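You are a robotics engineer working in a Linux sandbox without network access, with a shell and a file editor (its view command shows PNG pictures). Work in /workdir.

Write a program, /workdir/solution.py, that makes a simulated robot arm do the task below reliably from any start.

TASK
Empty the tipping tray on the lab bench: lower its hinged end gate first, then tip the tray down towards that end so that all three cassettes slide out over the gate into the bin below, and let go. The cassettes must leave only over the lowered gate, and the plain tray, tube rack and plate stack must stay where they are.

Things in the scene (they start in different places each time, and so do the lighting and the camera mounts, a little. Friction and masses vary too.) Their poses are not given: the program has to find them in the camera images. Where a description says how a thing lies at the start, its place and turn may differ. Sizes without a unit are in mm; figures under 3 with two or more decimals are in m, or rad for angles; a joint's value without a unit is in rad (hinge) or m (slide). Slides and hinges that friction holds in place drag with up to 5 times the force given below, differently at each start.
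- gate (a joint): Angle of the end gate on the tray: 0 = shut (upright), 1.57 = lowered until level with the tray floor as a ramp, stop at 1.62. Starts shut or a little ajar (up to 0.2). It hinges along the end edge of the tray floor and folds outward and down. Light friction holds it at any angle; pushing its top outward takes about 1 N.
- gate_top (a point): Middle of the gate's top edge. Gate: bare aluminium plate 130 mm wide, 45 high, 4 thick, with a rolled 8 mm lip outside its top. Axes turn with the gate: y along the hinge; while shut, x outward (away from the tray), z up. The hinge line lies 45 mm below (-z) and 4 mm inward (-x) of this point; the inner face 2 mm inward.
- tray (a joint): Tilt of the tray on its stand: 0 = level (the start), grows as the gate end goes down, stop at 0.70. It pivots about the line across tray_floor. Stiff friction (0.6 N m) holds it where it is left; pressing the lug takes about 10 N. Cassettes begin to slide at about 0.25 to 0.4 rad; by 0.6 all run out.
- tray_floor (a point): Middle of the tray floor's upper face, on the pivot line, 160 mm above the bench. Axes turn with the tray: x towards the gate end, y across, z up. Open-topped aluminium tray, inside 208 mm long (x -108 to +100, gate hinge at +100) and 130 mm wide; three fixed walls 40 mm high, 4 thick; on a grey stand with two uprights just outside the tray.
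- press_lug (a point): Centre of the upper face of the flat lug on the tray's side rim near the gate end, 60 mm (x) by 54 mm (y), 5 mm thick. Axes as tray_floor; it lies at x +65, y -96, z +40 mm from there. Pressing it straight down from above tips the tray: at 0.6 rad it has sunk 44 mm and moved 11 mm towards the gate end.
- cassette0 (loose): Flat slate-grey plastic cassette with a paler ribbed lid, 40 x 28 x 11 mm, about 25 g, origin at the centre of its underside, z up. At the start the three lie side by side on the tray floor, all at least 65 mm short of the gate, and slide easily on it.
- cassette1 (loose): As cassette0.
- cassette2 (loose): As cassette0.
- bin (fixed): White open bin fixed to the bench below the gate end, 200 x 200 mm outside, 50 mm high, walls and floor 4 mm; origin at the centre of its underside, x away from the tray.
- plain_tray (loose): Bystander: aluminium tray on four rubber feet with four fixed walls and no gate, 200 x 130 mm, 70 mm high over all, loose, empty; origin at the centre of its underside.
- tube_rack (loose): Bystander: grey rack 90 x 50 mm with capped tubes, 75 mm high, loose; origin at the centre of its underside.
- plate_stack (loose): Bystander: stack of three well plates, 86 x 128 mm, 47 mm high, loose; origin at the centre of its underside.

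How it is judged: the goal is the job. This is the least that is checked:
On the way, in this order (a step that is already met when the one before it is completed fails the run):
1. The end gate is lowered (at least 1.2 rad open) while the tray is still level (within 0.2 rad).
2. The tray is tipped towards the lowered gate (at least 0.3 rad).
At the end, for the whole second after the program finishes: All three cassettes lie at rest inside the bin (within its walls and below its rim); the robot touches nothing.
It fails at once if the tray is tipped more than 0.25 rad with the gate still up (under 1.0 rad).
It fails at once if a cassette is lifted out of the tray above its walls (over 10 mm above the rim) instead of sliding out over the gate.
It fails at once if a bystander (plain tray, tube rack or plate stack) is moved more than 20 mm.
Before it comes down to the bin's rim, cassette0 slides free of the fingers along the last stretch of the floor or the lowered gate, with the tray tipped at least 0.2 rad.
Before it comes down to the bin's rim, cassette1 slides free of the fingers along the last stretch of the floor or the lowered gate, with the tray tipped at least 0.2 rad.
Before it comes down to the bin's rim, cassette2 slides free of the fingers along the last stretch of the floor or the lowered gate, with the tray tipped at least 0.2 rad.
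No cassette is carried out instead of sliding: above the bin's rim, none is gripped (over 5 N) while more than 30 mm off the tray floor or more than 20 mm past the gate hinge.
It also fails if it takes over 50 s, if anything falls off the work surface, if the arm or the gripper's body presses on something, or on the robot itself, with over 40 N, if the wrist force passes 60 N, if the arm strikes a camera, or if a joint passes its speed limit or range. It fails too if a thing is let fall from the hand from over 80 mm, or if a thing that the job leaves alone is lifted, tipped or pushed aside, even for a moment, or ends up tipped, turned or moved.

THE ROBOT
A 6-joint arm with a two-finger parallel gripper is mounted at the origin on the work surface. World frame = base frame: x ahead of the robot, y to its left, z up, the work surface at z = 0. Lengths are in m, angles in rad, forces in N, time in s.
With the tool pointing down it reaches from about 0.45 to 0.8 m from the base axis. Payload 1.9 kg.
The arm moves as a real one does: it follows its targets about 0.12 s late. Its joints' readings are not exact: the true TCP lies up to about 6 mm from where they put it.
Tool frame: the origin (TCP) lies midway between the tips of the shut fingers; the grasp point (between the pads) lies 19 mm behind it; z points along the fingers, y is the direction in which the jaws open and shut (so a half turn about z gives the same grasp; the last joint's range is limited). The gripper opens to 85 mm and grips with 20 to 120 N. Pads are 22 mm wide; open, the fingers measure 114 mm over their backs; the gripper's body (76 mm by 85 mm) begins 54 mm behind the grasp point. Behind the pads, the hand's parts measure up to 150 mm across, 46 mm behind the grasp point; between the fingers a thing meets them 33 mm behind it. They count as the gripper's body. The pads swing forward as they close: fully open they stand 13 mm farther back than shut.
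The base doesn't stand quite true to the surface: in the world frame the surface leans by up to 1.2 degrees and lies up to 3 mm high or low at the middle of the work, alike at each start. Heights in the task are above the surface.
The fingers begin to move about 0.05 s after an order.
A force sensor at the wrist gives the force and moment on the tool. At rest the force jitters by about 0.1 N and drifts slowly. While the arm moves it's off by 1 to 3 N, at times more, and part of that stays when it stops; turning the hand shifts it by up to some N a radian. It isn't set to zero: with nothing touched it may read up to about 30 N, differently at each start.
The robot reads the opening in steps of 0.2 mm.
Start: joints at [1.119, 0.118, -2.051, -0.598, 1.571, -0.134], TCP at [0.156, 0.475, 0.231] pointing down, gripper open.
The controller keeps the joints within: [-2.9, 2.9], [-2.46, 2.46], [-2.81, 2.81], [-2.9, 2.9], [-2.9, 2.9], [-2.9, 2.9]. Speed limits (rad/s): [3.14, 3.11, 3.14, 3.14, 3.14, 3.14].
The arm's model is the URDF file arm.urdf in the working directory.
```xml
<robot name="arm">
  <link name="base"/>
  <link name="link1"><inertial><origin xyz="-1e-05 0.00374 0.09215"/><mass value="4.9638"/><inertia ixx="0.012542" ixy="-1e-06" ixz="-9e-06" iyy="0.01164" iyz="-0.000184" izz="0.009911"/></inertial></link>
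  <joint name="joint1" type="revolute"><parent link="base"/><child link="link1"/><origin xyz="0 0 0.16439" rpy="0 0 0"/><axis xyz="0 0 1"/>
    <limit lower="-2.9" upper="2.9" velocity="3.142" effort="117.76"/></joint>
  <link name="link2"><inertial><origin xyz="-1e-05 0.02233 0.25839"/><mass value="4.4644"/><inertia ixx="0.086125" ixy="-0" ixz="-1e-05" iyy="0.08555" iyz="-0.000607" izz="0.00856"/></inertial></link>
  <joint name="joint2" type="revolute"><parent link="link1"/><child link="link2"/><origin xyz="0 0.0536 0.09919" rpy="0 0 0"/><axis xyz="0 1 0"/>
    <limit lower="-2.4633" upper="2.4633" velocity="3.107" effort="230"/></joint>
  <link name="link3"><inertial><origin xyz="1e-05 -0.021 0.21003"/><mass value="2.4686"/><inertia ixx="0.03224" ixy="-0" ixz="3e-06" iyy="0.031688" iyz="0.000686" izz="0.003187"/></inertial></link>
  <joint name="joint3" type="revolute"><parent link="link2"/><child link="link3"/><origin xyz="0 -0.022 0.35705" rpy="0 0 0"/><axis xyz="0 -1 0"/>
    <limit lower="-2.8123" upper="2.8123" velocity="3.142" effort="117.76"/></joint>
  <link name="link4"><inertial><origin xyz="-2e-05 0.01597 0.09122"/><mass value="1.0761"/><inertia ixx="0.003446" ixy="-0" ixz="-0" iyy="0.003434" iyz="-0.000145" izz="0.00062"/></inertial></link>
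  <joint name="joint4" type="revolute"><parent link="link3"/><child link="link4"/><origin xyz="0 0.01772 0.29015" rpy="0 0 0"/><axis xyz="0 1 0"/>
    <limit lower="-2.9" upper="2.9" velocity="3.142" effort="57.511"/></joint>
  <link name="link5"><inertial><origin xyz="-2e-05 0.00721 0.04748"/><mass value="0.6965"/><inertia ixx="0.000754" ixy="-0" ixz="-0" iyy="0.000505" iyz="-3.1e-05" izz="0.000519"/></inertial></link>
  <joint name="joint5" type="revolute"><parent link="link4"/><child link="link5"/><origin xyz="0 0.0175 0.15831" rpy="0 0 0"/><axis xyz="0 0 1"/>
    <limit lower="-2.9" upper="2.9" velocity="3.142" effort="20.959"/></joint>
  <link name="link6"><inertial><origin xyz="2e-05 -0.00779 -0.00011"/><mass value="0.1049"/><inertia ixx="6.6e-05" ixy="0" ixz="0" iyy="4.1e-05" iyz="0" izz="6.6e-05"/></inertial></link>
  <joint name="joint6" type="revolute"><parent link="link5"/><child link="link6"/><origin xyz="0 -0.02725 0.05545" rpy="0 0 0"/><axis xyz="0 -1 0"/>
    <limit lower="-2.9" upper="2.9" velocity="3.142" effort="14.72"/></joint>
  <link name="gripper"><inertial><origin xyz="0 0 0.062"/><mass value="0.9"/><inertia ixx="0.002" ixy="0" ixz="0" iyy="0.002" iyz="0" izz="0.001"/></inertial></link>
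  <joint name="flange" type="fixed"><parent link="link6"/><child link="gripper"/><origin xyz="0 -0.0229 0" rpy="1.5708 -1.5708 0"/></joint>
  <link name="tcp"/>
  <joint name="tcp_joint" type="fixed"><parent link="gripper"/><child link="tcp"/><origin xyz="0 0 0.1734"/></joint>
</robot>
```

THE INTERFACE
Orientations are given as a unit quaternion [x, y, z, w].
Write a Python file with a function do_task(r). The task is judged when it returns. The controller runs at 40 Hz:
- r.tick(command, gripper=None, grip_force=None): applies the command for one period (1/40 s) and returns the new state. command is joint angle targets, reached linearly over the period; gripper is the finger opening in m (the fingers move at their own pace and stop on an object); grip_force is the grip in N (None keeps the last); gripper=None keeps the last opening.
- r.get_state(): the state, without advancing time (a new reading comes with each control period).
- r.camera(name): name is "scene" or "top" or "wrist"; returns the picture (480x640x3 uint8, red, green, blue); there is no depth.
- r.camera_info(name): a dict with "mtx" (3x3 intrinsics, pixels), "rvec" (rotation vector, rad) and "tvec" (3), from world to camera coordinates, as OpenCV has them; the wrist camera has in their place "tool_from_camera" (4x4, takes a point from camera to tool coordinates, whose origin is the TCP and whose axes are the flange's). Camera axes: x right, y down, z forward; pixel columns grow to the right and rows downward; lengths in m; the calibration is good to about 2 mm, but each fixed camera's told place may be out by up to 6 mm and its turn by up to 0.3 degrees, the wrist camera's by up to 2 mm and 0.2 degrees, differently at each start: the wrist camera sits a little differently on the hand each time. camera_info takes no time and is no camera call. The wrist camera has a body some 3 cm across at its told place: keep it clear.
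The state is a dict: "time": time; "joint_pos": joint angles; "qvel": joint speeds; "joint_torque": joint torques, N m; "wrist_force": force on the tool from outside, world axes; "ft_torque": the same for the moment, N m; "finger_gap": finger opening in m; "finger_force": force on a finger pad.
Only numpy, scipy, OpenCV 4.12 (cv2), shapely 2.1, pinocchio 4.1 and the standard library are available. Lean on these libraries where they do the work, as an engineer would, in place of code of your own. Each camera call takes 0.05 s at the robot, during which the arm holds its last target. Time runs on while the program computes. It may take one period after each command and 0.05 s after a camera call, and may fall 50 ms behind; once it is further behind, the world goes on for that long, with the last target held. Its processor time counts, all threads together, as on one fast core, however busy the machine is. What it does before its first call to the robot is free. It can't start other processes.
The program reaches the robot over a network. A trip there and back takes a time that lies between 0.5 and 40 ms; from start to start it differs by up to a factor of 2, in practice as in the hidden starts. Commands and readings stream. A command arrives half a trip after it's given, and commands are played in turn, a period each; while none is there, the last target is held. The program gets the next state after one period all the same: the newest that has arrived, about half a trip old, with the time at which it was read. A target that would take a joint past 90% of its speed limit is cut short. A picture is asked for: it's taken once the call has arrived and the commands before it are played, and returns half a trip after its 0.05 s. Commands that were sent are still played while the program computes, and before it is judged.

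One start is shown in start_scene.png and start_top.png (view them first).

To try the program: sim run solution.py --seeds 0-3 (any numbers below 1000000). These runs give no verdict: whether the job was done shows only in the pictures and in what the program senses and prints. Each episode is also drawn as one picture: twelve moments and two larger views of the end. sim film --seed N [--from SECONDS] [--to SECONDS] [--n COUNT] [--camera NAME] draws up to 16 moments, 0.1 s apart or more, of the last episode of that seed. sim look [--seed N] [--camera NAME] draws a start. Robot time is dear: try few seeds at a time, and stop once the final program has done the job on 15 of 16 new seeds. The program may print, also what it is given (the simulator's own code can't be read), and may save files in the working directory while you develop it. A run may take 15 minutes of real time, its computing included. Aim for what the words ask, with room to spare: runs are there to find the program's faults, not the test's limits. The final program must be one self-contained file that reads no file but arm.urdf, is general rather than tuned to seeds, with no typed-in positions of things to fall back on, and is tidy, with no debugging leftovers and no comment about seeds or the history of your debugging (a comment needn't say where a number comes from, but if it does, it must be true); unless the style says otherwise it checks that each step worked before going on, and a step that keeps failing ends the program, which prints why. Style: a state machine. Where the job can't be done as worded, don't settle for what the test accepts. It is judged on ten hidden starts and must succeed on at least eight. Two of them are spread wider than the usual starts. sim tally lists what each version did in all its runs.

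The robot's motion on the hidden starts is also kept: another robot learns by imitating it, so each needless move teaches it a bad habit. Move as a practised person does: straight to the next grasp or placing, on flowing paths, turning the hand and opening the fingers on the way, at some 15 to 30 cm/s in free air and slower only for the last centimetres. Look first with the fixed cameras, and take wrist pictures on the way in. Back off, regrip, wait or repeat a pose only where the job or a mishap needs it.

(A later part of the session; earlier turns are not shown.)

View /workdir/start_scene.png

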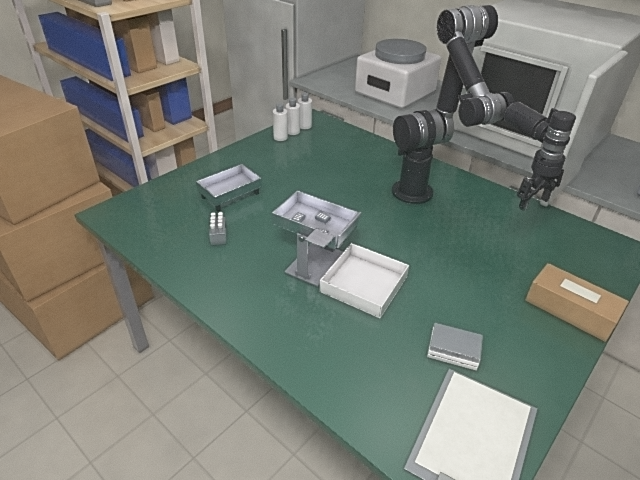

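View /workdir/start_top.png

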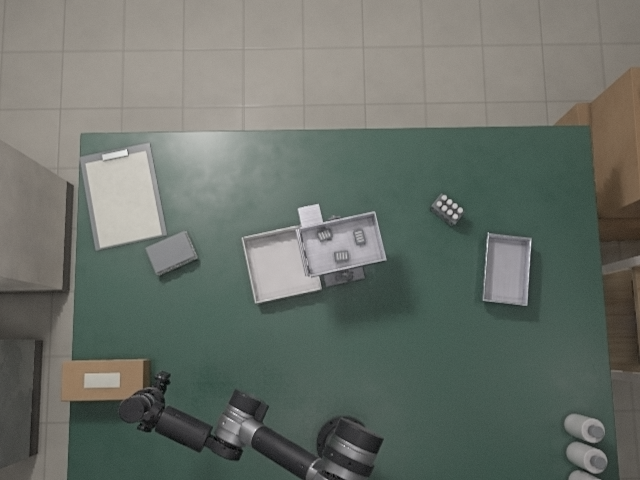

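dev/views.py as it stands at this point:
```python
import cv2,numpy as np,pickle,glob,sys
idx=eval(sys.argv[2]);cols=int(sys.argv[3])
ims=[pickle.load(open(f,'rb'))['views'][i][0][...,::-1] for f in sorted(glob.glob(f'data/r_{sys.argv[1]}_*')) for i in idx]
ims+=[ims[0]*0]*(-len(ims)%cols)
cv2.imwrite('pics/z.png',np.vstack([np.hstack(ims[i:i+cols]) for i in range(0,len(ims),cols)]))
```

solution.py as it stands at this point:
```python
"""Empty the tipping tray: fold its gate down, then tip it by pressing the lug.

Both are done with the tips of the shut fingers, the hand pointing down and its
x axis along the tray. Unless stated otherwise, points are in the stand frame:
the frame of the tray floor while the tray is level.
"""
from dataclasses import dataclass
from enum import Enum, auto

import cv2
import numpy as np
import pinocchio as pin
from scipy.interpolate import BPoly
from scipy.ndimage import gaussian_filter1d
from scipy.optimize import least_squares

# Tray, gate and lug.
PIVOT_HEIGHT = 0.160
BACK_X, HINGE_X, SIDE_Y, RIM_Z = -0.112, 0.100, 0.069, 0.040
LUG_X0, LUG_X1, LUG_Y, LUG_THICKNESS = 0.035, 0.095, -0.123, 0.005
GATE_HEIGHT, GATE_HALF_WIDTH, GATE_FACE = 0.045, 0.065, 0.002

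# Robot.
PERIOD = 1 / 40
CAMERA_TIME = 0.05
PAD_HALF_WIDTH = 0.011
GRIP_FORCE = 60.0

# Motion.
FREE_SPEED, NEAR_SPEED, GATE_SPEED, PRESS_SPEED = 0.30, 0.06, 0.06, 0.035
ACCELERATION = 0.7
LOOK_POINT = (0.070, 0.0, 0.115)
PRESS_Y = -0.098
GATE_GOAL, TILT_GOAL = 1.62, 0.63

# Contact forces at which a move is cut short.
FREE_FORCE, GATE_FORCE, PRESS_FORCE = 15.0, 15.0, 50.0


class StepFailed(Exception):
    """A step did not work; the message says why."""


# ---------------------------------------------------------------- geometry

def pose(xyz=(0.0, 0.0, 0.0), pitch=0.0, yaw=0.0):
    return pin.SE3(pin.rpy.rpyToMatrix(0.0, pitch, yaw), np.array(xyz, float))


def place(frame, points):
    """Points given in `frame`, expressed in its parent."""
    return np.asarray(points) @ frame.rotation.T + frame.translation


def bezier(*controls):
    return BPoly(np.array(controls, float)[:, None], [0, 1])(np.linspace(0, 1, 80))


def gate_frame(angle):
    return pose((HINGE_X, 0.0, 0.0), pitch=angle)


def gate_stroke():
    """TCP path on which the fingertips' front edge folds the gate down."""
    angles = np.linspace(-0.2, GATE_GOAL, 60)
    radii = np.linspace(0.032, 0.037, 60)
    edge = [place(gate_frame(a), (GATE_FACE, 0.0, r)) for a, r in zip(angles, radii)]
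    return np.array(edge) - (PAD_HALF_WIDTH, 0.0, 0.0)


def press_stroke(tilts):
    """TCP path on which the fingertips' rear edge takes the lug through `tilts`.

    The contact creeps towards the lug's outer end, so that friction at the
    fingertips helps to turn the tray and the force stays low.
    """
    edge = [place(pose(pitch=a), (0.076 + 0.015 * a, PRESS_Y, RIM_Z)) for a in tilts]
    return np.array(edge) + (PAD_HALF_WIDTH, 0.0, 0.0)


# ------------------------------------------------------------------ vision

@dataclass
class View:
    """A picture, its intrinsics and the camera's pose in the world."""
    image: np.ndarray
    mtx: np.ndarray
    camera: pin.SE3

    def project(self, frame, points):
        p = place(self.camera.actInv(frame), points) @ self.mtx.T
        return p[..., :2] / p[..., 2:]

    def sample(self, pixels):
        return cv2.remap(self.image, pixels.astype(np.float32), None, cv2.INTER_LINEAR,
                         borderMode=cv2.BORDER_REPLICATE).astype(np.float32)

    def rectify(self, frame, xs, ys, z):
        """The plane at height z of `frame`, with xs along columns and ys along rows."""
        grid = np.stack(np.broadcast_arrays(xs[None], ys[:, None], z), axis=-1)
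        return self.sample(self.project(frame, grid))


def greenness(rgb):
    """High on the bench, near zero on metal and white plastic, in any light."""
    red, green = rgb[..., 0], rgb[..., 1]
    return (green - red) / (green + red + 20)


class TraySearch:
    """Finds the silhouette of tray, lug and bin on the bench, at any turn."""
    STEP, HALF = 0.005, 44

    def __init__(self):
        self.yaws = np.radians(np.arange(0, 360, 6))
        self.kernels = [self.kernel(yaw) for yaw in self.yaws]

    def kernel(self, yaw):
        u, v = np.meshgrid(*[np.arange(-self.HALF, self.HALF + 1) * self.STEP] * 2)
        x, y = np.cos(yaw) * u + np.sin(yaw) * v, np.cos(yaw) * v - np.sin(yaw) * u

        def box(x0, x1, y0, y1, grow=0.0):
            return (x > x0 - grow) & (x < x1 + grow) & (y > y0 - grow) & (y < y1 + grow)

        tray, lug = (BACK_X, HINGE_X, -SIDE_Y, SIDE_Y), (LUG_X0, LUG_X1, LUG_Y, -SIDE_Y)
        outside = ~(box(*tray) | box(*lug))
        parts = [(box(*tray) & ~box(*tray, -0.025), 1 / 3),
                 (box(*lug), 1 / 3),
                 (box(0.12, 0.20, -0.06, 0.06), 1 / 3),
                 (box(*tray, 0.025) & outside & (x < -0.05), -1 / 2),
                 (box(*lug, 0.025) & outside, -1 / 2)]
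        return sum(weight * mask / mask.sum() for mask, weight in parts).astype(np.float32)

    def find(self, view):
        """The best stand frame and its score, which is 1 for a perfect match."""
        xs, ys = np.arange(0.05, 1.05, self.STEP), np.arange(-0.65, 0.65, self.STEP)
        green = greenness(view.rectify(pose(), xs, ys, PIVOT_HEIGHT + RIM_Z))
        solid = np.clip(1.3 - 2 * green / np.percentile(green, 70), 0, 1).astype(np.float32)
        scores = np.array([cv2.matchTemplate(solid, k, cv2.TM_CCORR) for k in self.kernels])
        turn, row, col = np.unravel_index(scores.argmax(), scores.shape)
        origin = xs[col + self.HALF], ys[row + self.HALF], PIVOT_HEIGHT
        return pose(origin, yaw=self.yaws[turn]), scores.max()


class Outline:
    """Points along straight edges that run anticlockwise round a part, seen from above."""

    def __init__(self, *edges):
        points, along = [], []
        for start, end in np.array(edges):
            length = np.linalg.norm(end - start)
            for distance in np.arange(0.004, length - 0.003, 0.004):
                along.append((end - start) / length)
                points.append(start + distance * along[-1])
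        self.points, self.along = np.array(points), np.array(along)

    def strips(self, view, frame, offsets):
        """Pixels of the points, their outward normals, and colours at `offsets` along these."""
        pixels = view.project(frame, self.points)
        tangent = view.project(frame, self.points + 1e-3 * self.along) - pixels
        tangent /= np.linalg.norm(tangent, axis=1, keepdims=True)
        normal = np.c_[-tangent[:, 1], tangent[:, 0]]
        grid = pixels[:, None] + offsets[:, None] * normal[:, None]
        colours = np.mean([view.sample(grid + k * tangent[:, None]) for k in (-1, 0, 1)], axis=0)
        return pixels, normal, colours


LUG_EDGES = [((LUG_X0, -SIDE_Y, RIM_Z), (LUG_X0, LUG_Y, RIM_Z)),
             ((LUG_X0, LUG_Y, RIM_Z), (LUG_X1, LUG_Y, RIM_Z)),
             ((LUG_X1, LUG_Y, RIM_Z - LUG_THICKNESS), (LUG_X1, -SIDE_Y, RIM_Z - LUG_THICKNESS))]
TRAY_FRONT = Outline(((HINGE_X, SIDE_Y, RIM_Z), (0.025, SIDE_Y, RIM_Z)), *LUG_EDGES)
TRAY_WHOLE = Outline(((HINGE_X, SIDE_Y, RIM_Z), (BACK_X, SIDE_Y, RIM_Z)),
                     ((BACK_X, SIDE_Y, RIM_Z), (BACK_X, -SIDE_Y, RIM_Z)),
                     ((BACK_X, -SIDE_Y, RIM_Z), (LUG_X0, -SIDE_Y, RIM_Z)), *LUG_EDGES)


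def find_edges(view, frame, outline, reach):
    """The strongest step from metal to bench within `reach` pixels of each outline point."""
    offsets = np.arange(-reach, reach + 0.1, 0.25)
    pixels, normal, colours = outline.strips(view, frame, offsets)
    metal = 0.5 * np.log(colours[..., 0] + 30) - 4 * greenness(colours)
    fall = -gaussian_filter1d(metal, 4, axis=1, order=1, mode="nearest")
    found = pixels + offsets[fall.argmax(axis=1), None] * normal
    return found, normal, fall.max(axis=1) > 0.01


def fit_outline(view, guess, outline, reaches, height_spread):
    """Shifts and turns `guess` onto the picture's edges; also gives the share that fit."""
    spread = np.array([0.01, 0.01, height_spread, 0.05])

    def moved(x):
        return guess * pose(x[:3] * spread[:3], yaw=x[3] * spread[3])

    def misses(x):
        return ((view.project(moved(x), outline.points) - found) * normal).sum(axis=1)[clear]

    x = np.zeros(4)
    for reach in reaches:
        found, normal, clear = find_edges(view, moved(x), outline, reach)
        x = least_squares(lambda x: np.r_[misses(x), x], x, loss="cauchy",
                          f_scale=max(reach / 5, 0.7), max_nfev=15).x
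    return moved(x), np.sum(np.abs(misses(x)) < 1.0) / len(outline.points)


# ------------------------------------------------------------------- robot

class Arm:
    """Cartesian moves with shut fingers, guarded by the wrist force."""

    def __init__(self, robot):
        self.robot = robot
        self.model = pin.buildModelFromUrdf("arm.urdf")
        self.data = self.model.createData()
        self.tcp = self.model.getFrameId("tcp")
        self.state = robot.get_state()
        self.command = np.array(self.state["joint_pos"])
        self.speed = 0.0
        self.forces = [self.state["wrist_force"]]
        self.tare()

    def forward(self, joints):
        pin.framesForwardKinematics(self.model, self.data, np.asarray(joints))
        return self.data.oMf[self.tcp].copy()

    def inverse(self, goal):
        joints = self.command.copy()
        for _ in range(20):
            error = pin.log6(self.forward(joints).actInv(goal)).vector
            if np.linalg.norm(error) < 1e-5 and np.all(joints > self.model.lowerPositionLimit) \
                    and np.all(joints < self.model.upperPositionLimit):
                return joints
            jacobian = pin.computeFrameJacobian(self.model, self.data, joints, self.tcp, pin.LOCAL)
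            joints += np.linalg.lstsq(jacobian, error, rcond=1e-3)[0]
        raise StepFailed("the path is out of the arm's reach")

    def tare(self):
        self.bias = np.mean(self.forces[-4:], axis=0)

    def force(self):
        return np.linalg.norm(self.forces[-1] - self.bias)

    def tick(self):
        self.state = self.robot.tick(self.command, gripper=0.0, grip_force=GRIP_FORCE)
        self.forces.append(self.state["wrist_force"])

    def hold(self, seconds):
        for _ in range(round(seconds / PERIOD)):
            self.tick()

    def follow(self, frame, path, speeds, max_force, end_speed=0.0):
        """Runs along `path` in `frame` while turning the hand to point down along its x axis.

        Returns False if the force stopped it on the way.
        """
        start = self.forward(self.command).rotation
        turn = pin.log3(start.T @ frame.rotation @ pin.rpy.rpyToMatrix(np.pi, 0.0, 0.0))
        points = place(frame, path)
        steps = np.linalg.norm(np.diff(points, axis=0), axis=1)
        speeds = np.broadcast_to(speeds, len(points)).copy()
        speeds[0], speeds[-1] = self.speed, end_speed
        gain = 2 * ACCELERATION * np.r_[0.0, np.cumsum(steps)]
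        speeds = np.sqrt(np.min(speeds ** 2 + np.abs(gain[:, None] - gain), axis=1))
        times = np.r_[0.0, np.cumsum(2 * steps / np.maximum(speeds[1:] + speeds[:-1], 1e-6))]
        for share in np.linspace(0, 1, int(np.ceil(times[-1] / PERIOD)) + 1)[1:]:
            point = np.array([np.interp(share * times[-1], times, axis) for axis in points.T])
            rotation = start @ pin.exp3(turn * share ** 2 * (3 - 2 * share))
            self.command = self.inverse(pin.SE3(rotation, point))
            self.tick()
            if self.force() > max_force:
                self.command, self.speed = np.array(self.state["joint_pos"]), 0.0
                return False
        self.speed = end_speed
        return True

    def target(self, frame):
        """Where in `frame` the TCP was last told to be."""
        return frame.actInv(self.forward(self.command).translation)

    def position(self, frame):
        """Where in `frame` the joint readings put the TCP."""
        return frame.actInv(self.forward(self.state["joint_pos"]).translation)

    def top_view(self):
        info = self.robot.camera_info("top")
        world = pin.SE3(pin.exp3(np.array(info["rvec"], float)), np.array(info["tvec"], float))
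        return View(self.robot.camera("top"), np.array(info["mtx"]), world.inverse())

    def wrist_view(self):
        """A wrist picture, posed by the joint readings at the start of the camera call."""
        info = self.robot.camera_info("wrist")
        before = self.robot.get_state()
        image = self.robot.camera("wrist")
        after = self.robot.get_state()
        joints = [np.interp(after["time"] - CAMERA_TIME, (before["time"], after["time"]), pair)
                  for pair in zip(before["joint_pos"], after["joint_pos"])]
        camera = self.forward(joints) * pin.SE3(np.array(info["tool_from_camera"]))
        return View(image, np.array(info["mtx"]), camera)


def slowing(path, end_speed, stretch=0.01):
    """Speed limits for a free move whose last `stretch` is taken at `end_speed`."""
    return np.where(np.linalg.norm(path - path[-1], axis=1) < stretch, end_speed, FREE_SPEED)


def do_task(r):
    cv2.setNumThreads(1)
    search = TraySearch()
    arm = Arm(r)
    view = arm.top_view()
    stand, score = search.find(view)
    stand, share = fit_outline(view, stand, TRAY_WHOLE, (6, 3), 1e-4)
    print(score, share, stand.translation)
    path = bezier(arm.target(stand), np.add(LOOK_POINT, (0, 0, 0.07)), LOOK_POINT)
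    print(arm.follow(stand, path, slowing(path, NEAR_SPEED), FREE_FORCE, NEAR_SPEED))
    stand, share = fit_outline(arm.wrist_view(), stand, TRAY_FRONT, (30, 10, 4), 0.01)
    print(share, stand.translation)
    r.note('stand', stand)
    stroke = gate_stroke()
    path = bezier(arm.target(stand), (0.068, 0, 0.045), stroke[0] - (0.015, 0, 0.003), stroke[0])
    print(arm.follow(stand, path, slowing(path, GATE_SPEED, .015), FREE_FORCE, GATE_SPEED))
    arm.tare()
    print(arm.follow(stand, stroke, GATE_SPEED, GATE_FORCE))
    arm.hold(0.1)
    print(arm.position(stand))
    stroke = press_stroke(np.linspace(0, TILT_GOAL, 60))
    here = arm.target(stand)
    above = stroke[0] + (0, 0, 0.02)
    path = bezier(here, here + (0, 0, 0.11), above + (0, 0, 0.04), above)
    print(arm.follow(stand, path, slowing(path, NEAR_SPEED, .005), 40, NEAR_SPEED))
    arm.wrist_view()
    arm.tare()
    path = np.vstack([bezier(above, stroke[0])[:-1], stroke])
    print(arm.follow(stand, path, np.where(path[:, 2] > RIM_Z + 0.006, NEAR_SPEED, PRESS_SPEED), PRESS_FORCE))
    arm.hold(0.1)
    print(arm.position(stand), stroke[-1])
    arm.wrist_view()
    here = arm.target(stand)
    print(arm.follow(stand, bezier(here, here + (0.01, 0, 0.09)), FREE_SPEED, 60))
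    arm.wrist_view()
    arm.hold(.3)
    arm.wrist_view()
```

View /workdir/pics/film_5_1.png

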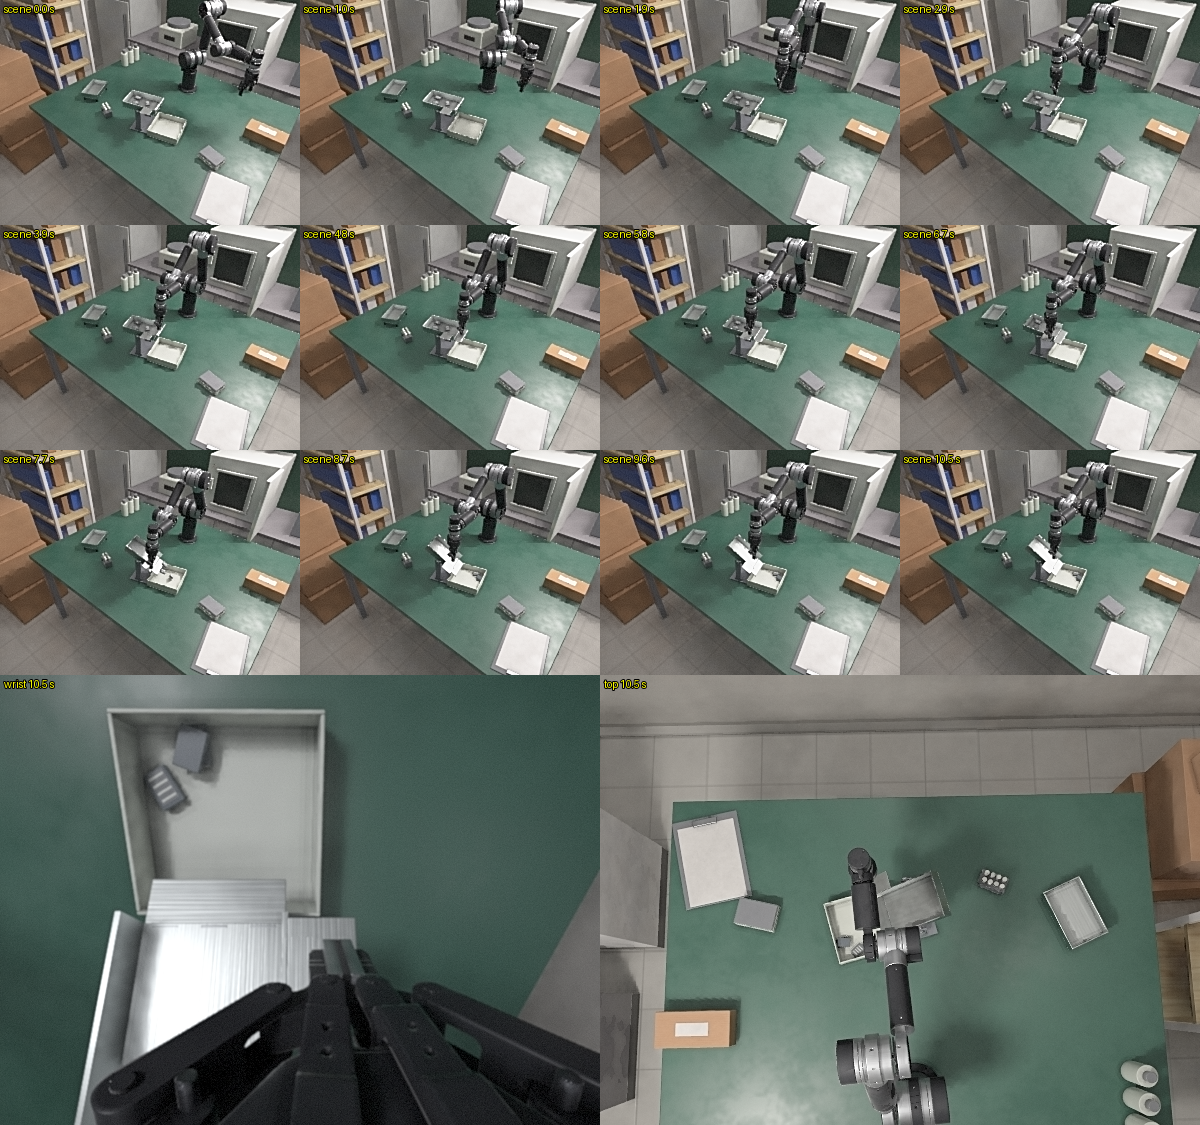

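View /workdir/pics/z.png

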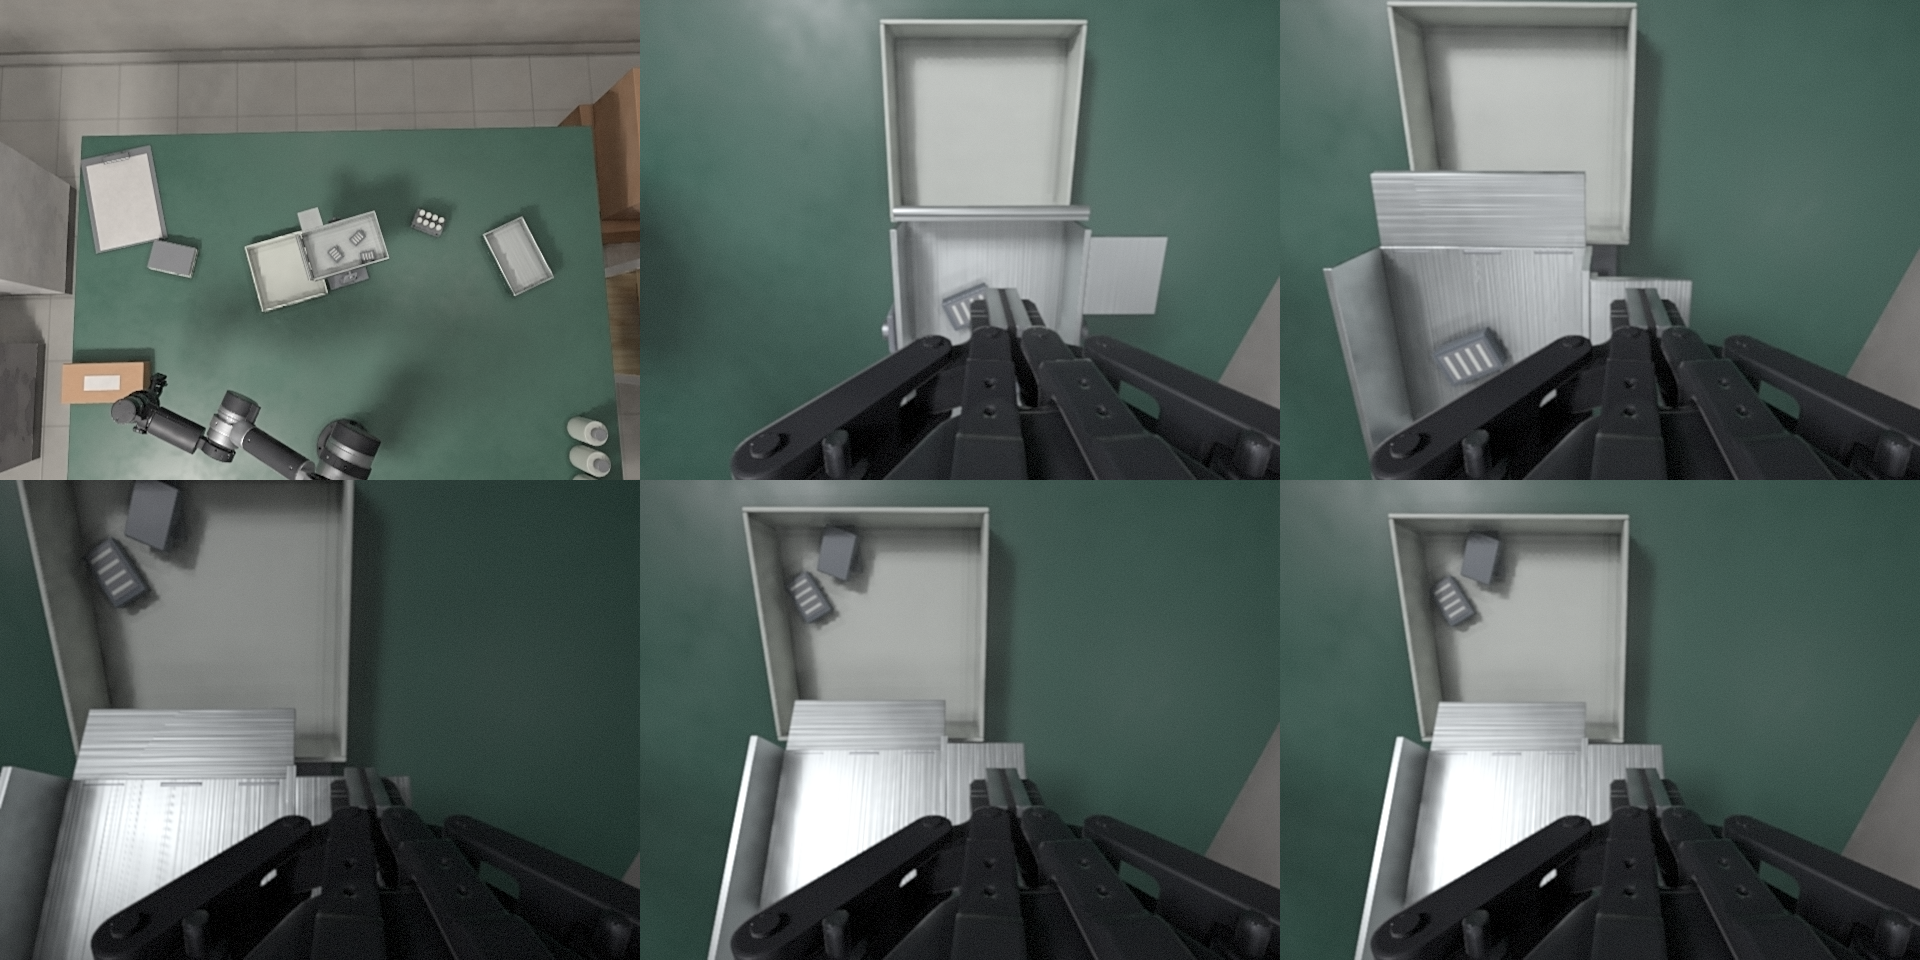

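```bash
cd /workdir; sim film --seed 1 --from 7.0 --to 8.1 --n 12 --camera wrist
python3 - <<'E'
s=open('solution.py').read()
s=s[:s.index('def slowing(')]
def rep(a,b):
    global s
    assert s.count(a)==1,a
    s=s.replace(a,b)
rep("LUG_X0, LUG_X1, LUG_Y, LUG_THICKNESS = 0.035, 0.095, -0.123, 0.005","LUG_X0, LUG_X1, LUG_Y, LUG_MID_Z = 0.035, 0.095, -0.123, 0.0375")
rep("# Tray, gate and lug.","# Tray, gate, lug and cassettes.")
rep("0.045, 0.065, 0.002\n","0.045, 0.065, 0.002\nCASSETTE_AREA = 0.040 * 0.028\n")
rep("CAMERA_TIME = 0.05\n","CAMERA_TIME = 0.05\nLAG_TICKS = 6\n")
rep("""FREE_SPEED, NEAR_SPEED, GATE_SPEED, PRESS_SPEED = 0.30, 0.06, 0.06, 0.035
ACCELERATION = 0.7
LOOK_POINT = (0.070, 0.0, 0.115)
PRESS_Y = -0.098
GATE_GOAL, TILT_GOAL = 1.62, 0.63
""","""FREE_SPEED, ENTRY_SPEED, NEAR_SPEED, GATE_SPEED, PRESS_SPEED = 0.30, 0.15, 0.08, 0.06, 0.03
ACCELERATION = 0.7
SAG_GAIN, MAX_SAG = 3.0, 0.02
UP = np.array([0.0, 0.0, 1.0])
LOOK_POINT = np.array([0.065, 0.0, 0.115])
PRESS_Y = -0.098
GATE_GOAL, TILT_GOAL, TILT_UTMOST = 1.62, 0.63, 0.67
""")
rep("FREE_FORCE, GATE_FORCE, PRESS_FORCE = 15.0, 15.0, 50.0\n","""FREE_FORCE, GATE_FORCE, PRESS_FORCE = 15.0, 15.0, 52.0

# What counts as a step that worked.
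MIN_MATCH, MIN_FIT = 0.6, 0.6
GATE_DOWN, GATE_PASSABLE, TRAY_LEVEL, TRAY_TIPPED = 1.4, 1.2, 0.06, 0.56
MAX_TRIES = 3
""")
a=s.index('def gate_frame');b=s.index('def press_stroke')
s=s[:a]+'''def gate_frame(angle):
    """The gate in the tray's frame, with its origin on the hinge."""
    return pose((HINGE_X, 0.0, 0.0), pitch=angle)


def gate_stroke(tilt, start):
    """TCP path on which the fingertips' front edge folds the gate down from `start`.

    The contact creeps towards the gate's top, which keeps the downward load,
    and so the moment on the tray, small.
    """
    angles = np.linspace(start, GATE_GOAL, 60)
    radii = 0.032 + 0.009 * (angles / GATE_GOAL) ** 2
    edge = [place(gate_frame(a), (GATE_FACE, 0.0, r)) for a, r in zip(angles, radii)]
    return place(pose(pitch=tilt), edge) - (PAD_HALF_WIDTH, 0.0, 0.0)


'''+s[b:]
rep("def press_stroke(tilts):","def press_stroke(start, goal):")
rep("takes the lug through `tilts`.","tips the tray from `start` to `goal`.")
rep("    edge = [place(pose(pitch=a), (0.076 + 0.015 * a, PRESS_Y, RIM_Z)) for a in tilts]","    edge = [place(pose(pitch=a), (0.078 + 0.013 * a, PRESS_Y, RIM_Z))\n            for a in np.linspace(start, goal, 60)]")
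rep("((LUG_X1, LUG_Y, RIM_Z - LUG_THICKNESS), (LUG_X1, -SIDE_Y, RIM_Z - LUG_THICKNESS))","((LUG_X1, LUG_Y, LUG_MID_Z), (LUG_X1, -SIDE_Y, LUG_MID_Z))")
rep("""*LUG_EDGES)


def find_edges""","""*LUG_EDGES)
TRAY_TIPPING = Outline(((HINGE_X, SIDE_Y, RIM_Z), (0.040, SIDE_Y, RIM_Z)), LUG_EDGES[2])
GATE_CORNERS = [(GATE_FACE, -GATE_HALF_WIDTH, 0.0), (GATE_FACE, -GATE_HALF_WIDTH, GATE_HEIGHT),
                (GATE_FACE, GATE_HALF_WIDTH, GATE_HEIGHT), (GATE_FACE, GATE_HALF_WIDTH, 0.0)]
GATE = Outline(*zip(GATE_CORNERS, GATE_CORNERS[1:]))


def metalness(rgb):
    return 0.5 * np.log(rgb[..., 0] + 30) - 4 * greenness(rgb)


def find_edges""")
rep("""    metal = 0.5 * np.log(colours[..., 0] + 30) - 4 * greenness(colours)
    fall = -gaussian_filter1d(metal,""","""    fall = -gaussian_filter1d(metalness(colours),""")
rep("< 1.0) / len(outline.points)\n","""< 1.5) / len(outline.points)


def edge_steps(view, frame, outline):
    \"\"\"How much more like metal the picture is just inside each outline point than outside.\"\"\"
    metal = metalness(outline.strips(view, frame, np.arange(-3.5, 4))[2])
    return metal[:, :4].mean(axis=1) - metal[:, 4:].mean(axis=1)


def measure_tilt(view, stand):
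    return max(np.arange(-0.04, 0.75, 0.02),
               key=lambda a: edge_steps(view, stand * pose(pitch=a), TRAY_TIPPING).mean())


def measure_gate(view, tray):
    \"\"\"The gate's angle; against the white bin its edges may be lighter or darker.\"\"\"
    return max(np.arange(0.0, 1.75, 0.04),
               key=lambda a: np.sqrt(np.abs(edge_steps(view, tray * gate_frame(a), GATE))).mean())


def cassette_cover(view, frame, x_range, half_width, z):
    \"\"\"How many cassettes' worth of a pale rectangle in `frame` is covered by dark patches.\"\"\"
    step = 0.002
    patch = view.rectify(frame, np.arange(*x_range, step), np.arange(-half_width, half_width, step), z)
    red = cv2.blur(patch[..., 0], (3, 3))
    background = cv2.morphologyEx(red, cv2.MORPH_CLOSE, np.ones((29, 29), np.uint8))
    dark = cv2.morphologyEx(np.uint8(red < 0.7 * background), cv2.MORPH_CLOSE, np.ones((3, 3), np.uint8))
    dark = cv2.morphologyEx(dark, cv2.MORPH_OPEN, np.ones((5, 5), np.uint8))
    return dark.sum() * step ** 2 / CASSETTE_AREA
""")
a=s.index('    def follow(');b=s.index('    def target(')
s=s[:a]+'''    def follow(self, frame, path, speeds, max_force, end_speed=0.0, firm=False):
        """Runs along `path` in `frame`, turning the hand to point down along its x axis.

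        A firm move makes up for the arm's sag under load, as the joints read it.
        Returns False if the force stopped the move on the way.
        """
        start = self.forward(self.command).rotation
        turn = pin.log3(start.T @ frame.rotation @ pin.rpy.rpyToMatrix(np.pi, 0.0, 0.0))
        points = place(frame, timed(path, speeds, self.speed, end_speed))
        sag = np.zeros(3)
        for i, share in enumerate(np.linspace(0, 1, len(points) + 1)[1:]):
            if firm and i > LAG_TICKS:
                error = points[i - 1 - LAG_TICKS] - self.position(pose())
                sag = np.clip(sag + SAG_GAIN * PERIOD * error, -MAX_SAG, MAX_SAG)
            rotation = start @ pin.exp3(turn * share ** 2 * (3 - 2 * share))
            self.command = self.inverse(pin.SE3(rotation, points[i] + sag))
            self.tick()
            if self.force() > max_force:
                self.command, self.speed = np.array(self.state["joint_pos"]), 0.0
                return False
        self.speed = end_speed
        return True

'''+s[b:]
rep('''        for _ in range(round(seconds / PERIOD)):
            self.tick()
''','''        for _ in range(round(seconds / PERIOD)):
            self.tick()
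        self.speed = 0.0
''')
rep('''def gate_frame(''','''def timed(path, speeds, start_speed, end_speed):
    """One point of `path` per control period, within the speed limits and ACCELERATION."""
    steps = np.linalg.norm(np.diff(path, axis=0), axis=1)
    speeds = np.broadcast_to(speeds, len(path)).copy()
    speeds[0], speeds[-1] = start_speed, end_speed
    gain = 2 * ACCELERATION * np.r_[0.0, np.cumsum(steps)]
    speeds = np.sqrt(np.min(speeds ** 2 + np.abs(gain[:, None] - gain), axis=1))
    times = np.r_[0.0, np.cumsum(2 * steps / np.maximum(speeds[1:] + speeds[:-1], 1e-6))]
    ticks = np.linspace(0, times[-1], int(np.ceil(times[-1] / PERIOD)) + 1)[1:]
    return np.column_stack([np.interp(ticks, times, axis) for axis in path.T])


def slowing(path, speed, end_speed, stretch):
    """Speed limits for a path whose last `stretch` is taken at `end_speed`."""
    return np.where(np.linalg.norm(path - path[-1], axis=1) < stretch, end_speed, speed)


def gate_frame(''')
rep('''class StepFailed(Exception):
    """A step did not work; the message says why."""
''','''class State(Enum):
    LOCATE = auto()
    APPROACH = auto()
    ALIGN = auto()
    LOWER_GATE = auto()
    REACH_LUG = auto()
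    TIP = auto()
    INSPECT = auto()
    DONE = auto()


class StepFailed(Exception):
    """A step did not work. `resume` is the state to go on from, or None to give up."""

    def __init__(self, reason, resume=None):
        super().__init__(reason)
        self.resume = resume
''')
rep("from dataclasses","from collections import Counter\nfrom dataclasses")
s+='''# ----------------------------------------------------------- state machine

class Job:
    """One method per state; each returns the next state or raises StepFailed."""

    def __init__(self, robot):
        self.search = TraySearch()
        self.arm = Arm(robot)
        self.stand = None
        self.tilt, self.gate = 0.0, 0.0
        self.presses = 0

    def run(self):
        state, failures = State.LOCATE, Counter()
        while state is not State.DONE:
            try:
                state = getattr(self, state.name.lower())()
            except StepFailed as failure:
                print(f"{state.name} failed: {failure}")
                failures[state] += 1
                if failure.resume is None or failures[state] >= MAX_TRIES:
                    print("Giving up.")
                    return
                self.arm.hold(0.3)
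                state = failure.resume
        print("The tray is empty and the hand is clear.")

    def travel(self, path, speeds, end_speed):
        """A move through free air; on a bump the hand lifts clear and the job ends."""
        if not self.arm.follow(self.stand, path, speeds, FREE_FORCE, end_speed):
            self.lift(0.06)
            raise StepFailed("the hand bumped into something")

    def lift(self, height):
        here = self.arm.target(self.stand)
        self.arm.follow(self.stand, bezier(here, here + height * UP), FREE_SPEED, np.inf)

    def above_lug(self):
        return press_stroke(self.tilt, TILT_GOAL)[0] + 0.02 * UP

    def locate(self):
        """Finds the tray in the top picture."""
        view = self.arm.top_view()
        guess, match = self.search.find(view)
        self.stand, fit = fit_outline(view, guess, TRAY_WHOLE, (6, 3), height_spread=1e-4)
        if match < MIN_MATCH or fit < MIN_FIT:
            raise StepFailed(f"no tray in the top picture (match {match:.2f}, fit {fit:.2f})",
                             State.LOCATE)
        return State.APPROACH

    def approach(self):
        """Swings in above the gate, shutting the fingers on the way."""
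        path = bezier(self.arm.target(self.stand), LOOK_POINT + 0.07 * UP, LOOK_POINT)
        self.travel(path, FREE_SPEED, NEAR_SPEED)
        if self.arm.state["finger_gap"] > 0.003:
            raise StepFailed("the fingers did not shut")
        return State.ALIGN

    def align(self):
        """Refines the tray's pose relative to the hand from a wrist picture taken in passing."""
        stand, fit = fit_outline(self.arm.wrist_view(), self.stand, TRAY_FRONT, (30, 10, 4),
                                 height_spread=0.01)
        if fit < MIN_FIT:
            raise StepFailed(f"the wrist picture does not match the tray (fit {fit:.2f})",
                             State.ALIGN)
        self.stand = stand
        return State.LOWER_GATE

    def lower_gate(self):
        """Dips in behind the gate and folds it outward and down."""
        stroke = gate_stroke(self.tilt, self.gate - 0.2)
        here, entry = self.arm.target(self.stand), stroke[0]
        heading = (stroke[1] - entry) / np.linalg.norm(stroke[1] - entry)
        lead_in = entry - 0.015 * heading
        over = np.r_[lead_in[:2], max(0.075, here[2] - 0.03)]
        path = bezier(here, over, lead_in, entry)
        self.travel(path, slowing(path, ENTRY_SPEED, GATE_SPEED, 0.012), GATE_SPEED)
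        self.arm.tare()
        self.arm.follow(self.stand, stroke, GATE_SPEED, GATE_FORCE)
        self.arm.hold(0.1)
        return State.REACH_LUG

    def reach_lug(self):
        """Hops over the rim to just above the lug, and checks the gate from there."""
        here, goal = self.arm.target(self.stand), self.above_lug()
        path = bezier(here, np.r_[here[:2], 0.095], goal + 0.035 * UP, goal)
        if not self.arm.follow(self.stand, path, FREE_SPEED, 2 * GATE_FORCE, NEAR_SPEED):
            self.lift(0.06)
            raise StepFailed("the hand bumped into something")
        view = self.arm.wrist_view()
        self.tilt = max(measure_tilt(view, self.stand), 0.0)
        self.gate = measure_gate(view, self.stand * pose(pitch=self.tilt))
        print(f"Gate at {self.gate:.2f} rad, tray at {self.tilt:.2f} rad.")
        # Where the tray gives way before the gate does, more pushing only tips the tray.
        if self.gate < (GATE_DOWN if self.tilt < TRAY_LEVEL else GATE_PASSABLE):
            raise StepFailed("the gate is not down", State.LOWER_GATE)
        return State.TIP

    def tip(self):
        """Presses the lug down, then lifts off. A repeated press goes further, and slower."""
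        goal, speed = (TILT_UTMOST, PRESS_SPEED / 2) if self.presses else (TILT_GOAL, PRESS_SPEED)
        self.presses += 1
        stroke = press_stroke(min(self.tilt, goal - 0.05), goal)
        descent = bezier(self.arm.target(self.stand), stroke[0] + 0.015 * UP, stroke[0])
        speeds = np.r_[slowing(descent, ENTRY_SPEED, speed, 0.005)[:-1], np.full(len(stroke), speed)]
        self.arm.tare()
        self.arm.follow(self.stand, np.vstack([descent[:-1], stroke]), speeds, PRESS_FORCE, firm=True)
        self.arm.hold(0.1)
        self.lift(0.09)
        return State.INSPECT

    def inspect(self):
        """Checks that the tray is tipped, that it and the gate are bare, and that the bin is not."""
        view = self.arm.wrist_view()
        self.tilt = measure_tilt(view, self.stand)
        left = cassette_cover(view, self.stand * pose(pitch=self.tilt), (0.03, 0.14), 0.058, 0.0)
        landed = cassette_cover(view, self.stand, (0.10, 0.26), 0.09, 0.01 - PIVOT_HEIGHT)
        print(f"Tray at {self.tilt:.2f} rad; cassette area on it {left:.1f}, in the bin {landed:.1f}.")
        if self.tilt < TRAY_TIPPED or left > 0.4:
            raise StepFailed("the tray has not run empty", State.TIP)
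        if landed < 0.5:
            raise StepFailed("no cassettes to be seen in the bin", State.INSPECT)
        return State.DONE


def do_task(r):
    cv2.setNumThreads(1)
    Job(r).run()
'''
open('solution.py','w').write(s)
E
cat > dev/chk.py <<'E'
import sys,pickle,glob,time
exec(open('solution.py').read())
np.set_printoptions(precision=2,suppress=True,linewidth=200)
for f in sorted(glob.glob(f'data/r_{sys.argv[1]}_*')):
    D=pickle.load(open(f,'rb'));T=pin.SE3(D['notes']['stand']);print(f)
    for im,K,C,t in D['views'][2:]:
        v=View(im,K,pin.SE3(C));t0=time.time();a=measure_tilt(v,T);tr=T*pose(pitch=a);g=measure_gate(v,tr);dt=time.time()-t0
        print(' %.2f tilt %.2f gate %.2f left %.2f bin %.2f dt %.3f'%(t,a,g,cassette_cover(v,tr,(.03,.14),.058,0),cassette_cover(v,T,(.1,.26),.09,-.15),dt))
        if len(sys.argv)>2:
            print(np.array([edge_steps(v,T*pose(pitch=a),TRAY_TIPPING).mean() for a in np.arange(-.04,.75,.02)]))
            print(np.array([np.sqrt(abs(edge_steps(v,tr*gate_frame(a),GATE))).mean() for a in np.arange(0,1.75,.04)]))
E
python3 dev/chk.py 1 v
```

```text
picture: /workdir/pics/part_0_1.png
data/r_1_2648259.pkl
 5.70 tilt 0.00 gate 1.60 left 0.92 bin 2.61 dt 0.022
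[ 0.02  0.21  0.43  0.39  0.18  0.04 -0.   -0.01 -0.01 -0.01 -0.   -0.    0.    0.01  0.01  0.01  0.01  0.01  0.    0.   -0.01 -0.03 -0.05 -0.06 -0.06 -0.05 -0.04 -0.04 -0.05 -0.06 -0.05 -0.04 -0.04
 -0.03 -0.03 -0.03 -0.03 -0.04 -0.04 -0.04]
[0.24 0.22 0.19 0.18 0.17 0.18 0.2  0.2  0.14 0.12 0.12 0.12 0.13 0.12 0.1  0.15 0.14 0.14 0.11 0.11 0.13 0.12 0.15 0.13 0.13 0.14 0.11 0.12 0.14 0.15 0.13 0.11 0.13 0.13 0.15 0.18 0.2  0.23 0.26
 0.28 0.29 0.29 0.27 0.24]
 8.07 tilt 0.70 gate 0.84 left 2.36 bin 4.31 dt 0.014
[-0.    0.    0.01  0.   -0.    0.01  0.    0.02  0.01  0.   -0.01 -0.01 -0.03 -0.03 -0.02 -0.   -0.04  0.    0.01 -0.02 -0.03 -0.01 -0.01 -0.01 -0.   -0.01 -0.02 -0.02 -0.03 -0.03 -0.03 -0.02  0.01
  0.04  0.04  0.04  0.09  0.09  0.09  0.09]
[0.2  0.16 0.15 0.15 0.16 0.19 0.16 0.16 0.14 0.15 0.19 0.15 0.15 0.15 0.16 0.16 0.2  0.21 0.19 0.2  0.26 0.28 0.25 0.21 0.21 0.21 0.2  0.19 0.19 0.19 0.19 0.18 0.18 0.17 0.14 0.12 0.16 0.19 0.18
 0.14 0.15 0.15 0.14 0.15]
 8.87 tilt 0.60 gate 0.76 left 0.96 bin 3.46 dt 0.014
[ 0.    0.    0.01  0.02  0.01 -0.03 -0.06 -0.03 -0.   -0.   -0.03 -0.05 -0.04 -0.01 -0.    0.    0.    0.    0.01  0.    0.    0.    0.    0.    0.    0.    0.    0.01  0.03  0.1   0.27  0.48  0.57
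  0.47  0.29  0.13  0.02 -0.04 -0.05 -0.04]
[0.26 0.26 0.21 0.18 0.2  0.15 0.13 0.14 0.18 0.19 0.16 0.17 0.17 0.22 0.2  0.2  0.21 0.26 0.29 0.3  0.27 0.24 0.2  0.21 0.2  0.19 0.18 0.17 0.16 0.16 0.16 0.16 0.16 0.18 0.21 0.23 0.25 0.26 0.27
 0.26 0.23 0.19 0.19 0.19]
 9.23 tilt 0.60 gate 1.52 left 0.91 bin 3.42 dt 0.014
[-0.01 -0.01  0.    0.01  0.   -0.02 -0.05 -0.03 -0.01 -0.   -0.02 -0.04 -0.05 -0.02 -0.01  0.    0.01  0.    0.01  0.    0.    0.    0.    0.    0.    0.    0.    0.01  0.05  0.15  0.33  0.52  0.57
  0.46  0.28  0.13  0.02 -0.03 -0.04 -0.03]
[0.26 0.25 0.2  0.18 0.18 0.13 0.12 0.16 0.19 0.19 0.16 0.18 0.18 0.21 0.21 0.2  0.21 0.26 0.28 0.28 0.25 0.22 0.22 0.22 0.2  0.19 0.18 0.17 0.16 0.16 0.17 0.17 0.17 0.19 0.21 0.23 0.25 0.27 0.28
 0.27 0.25 0.2  0.19 0.19]
```

View /workdir/pics/part_0_1.png

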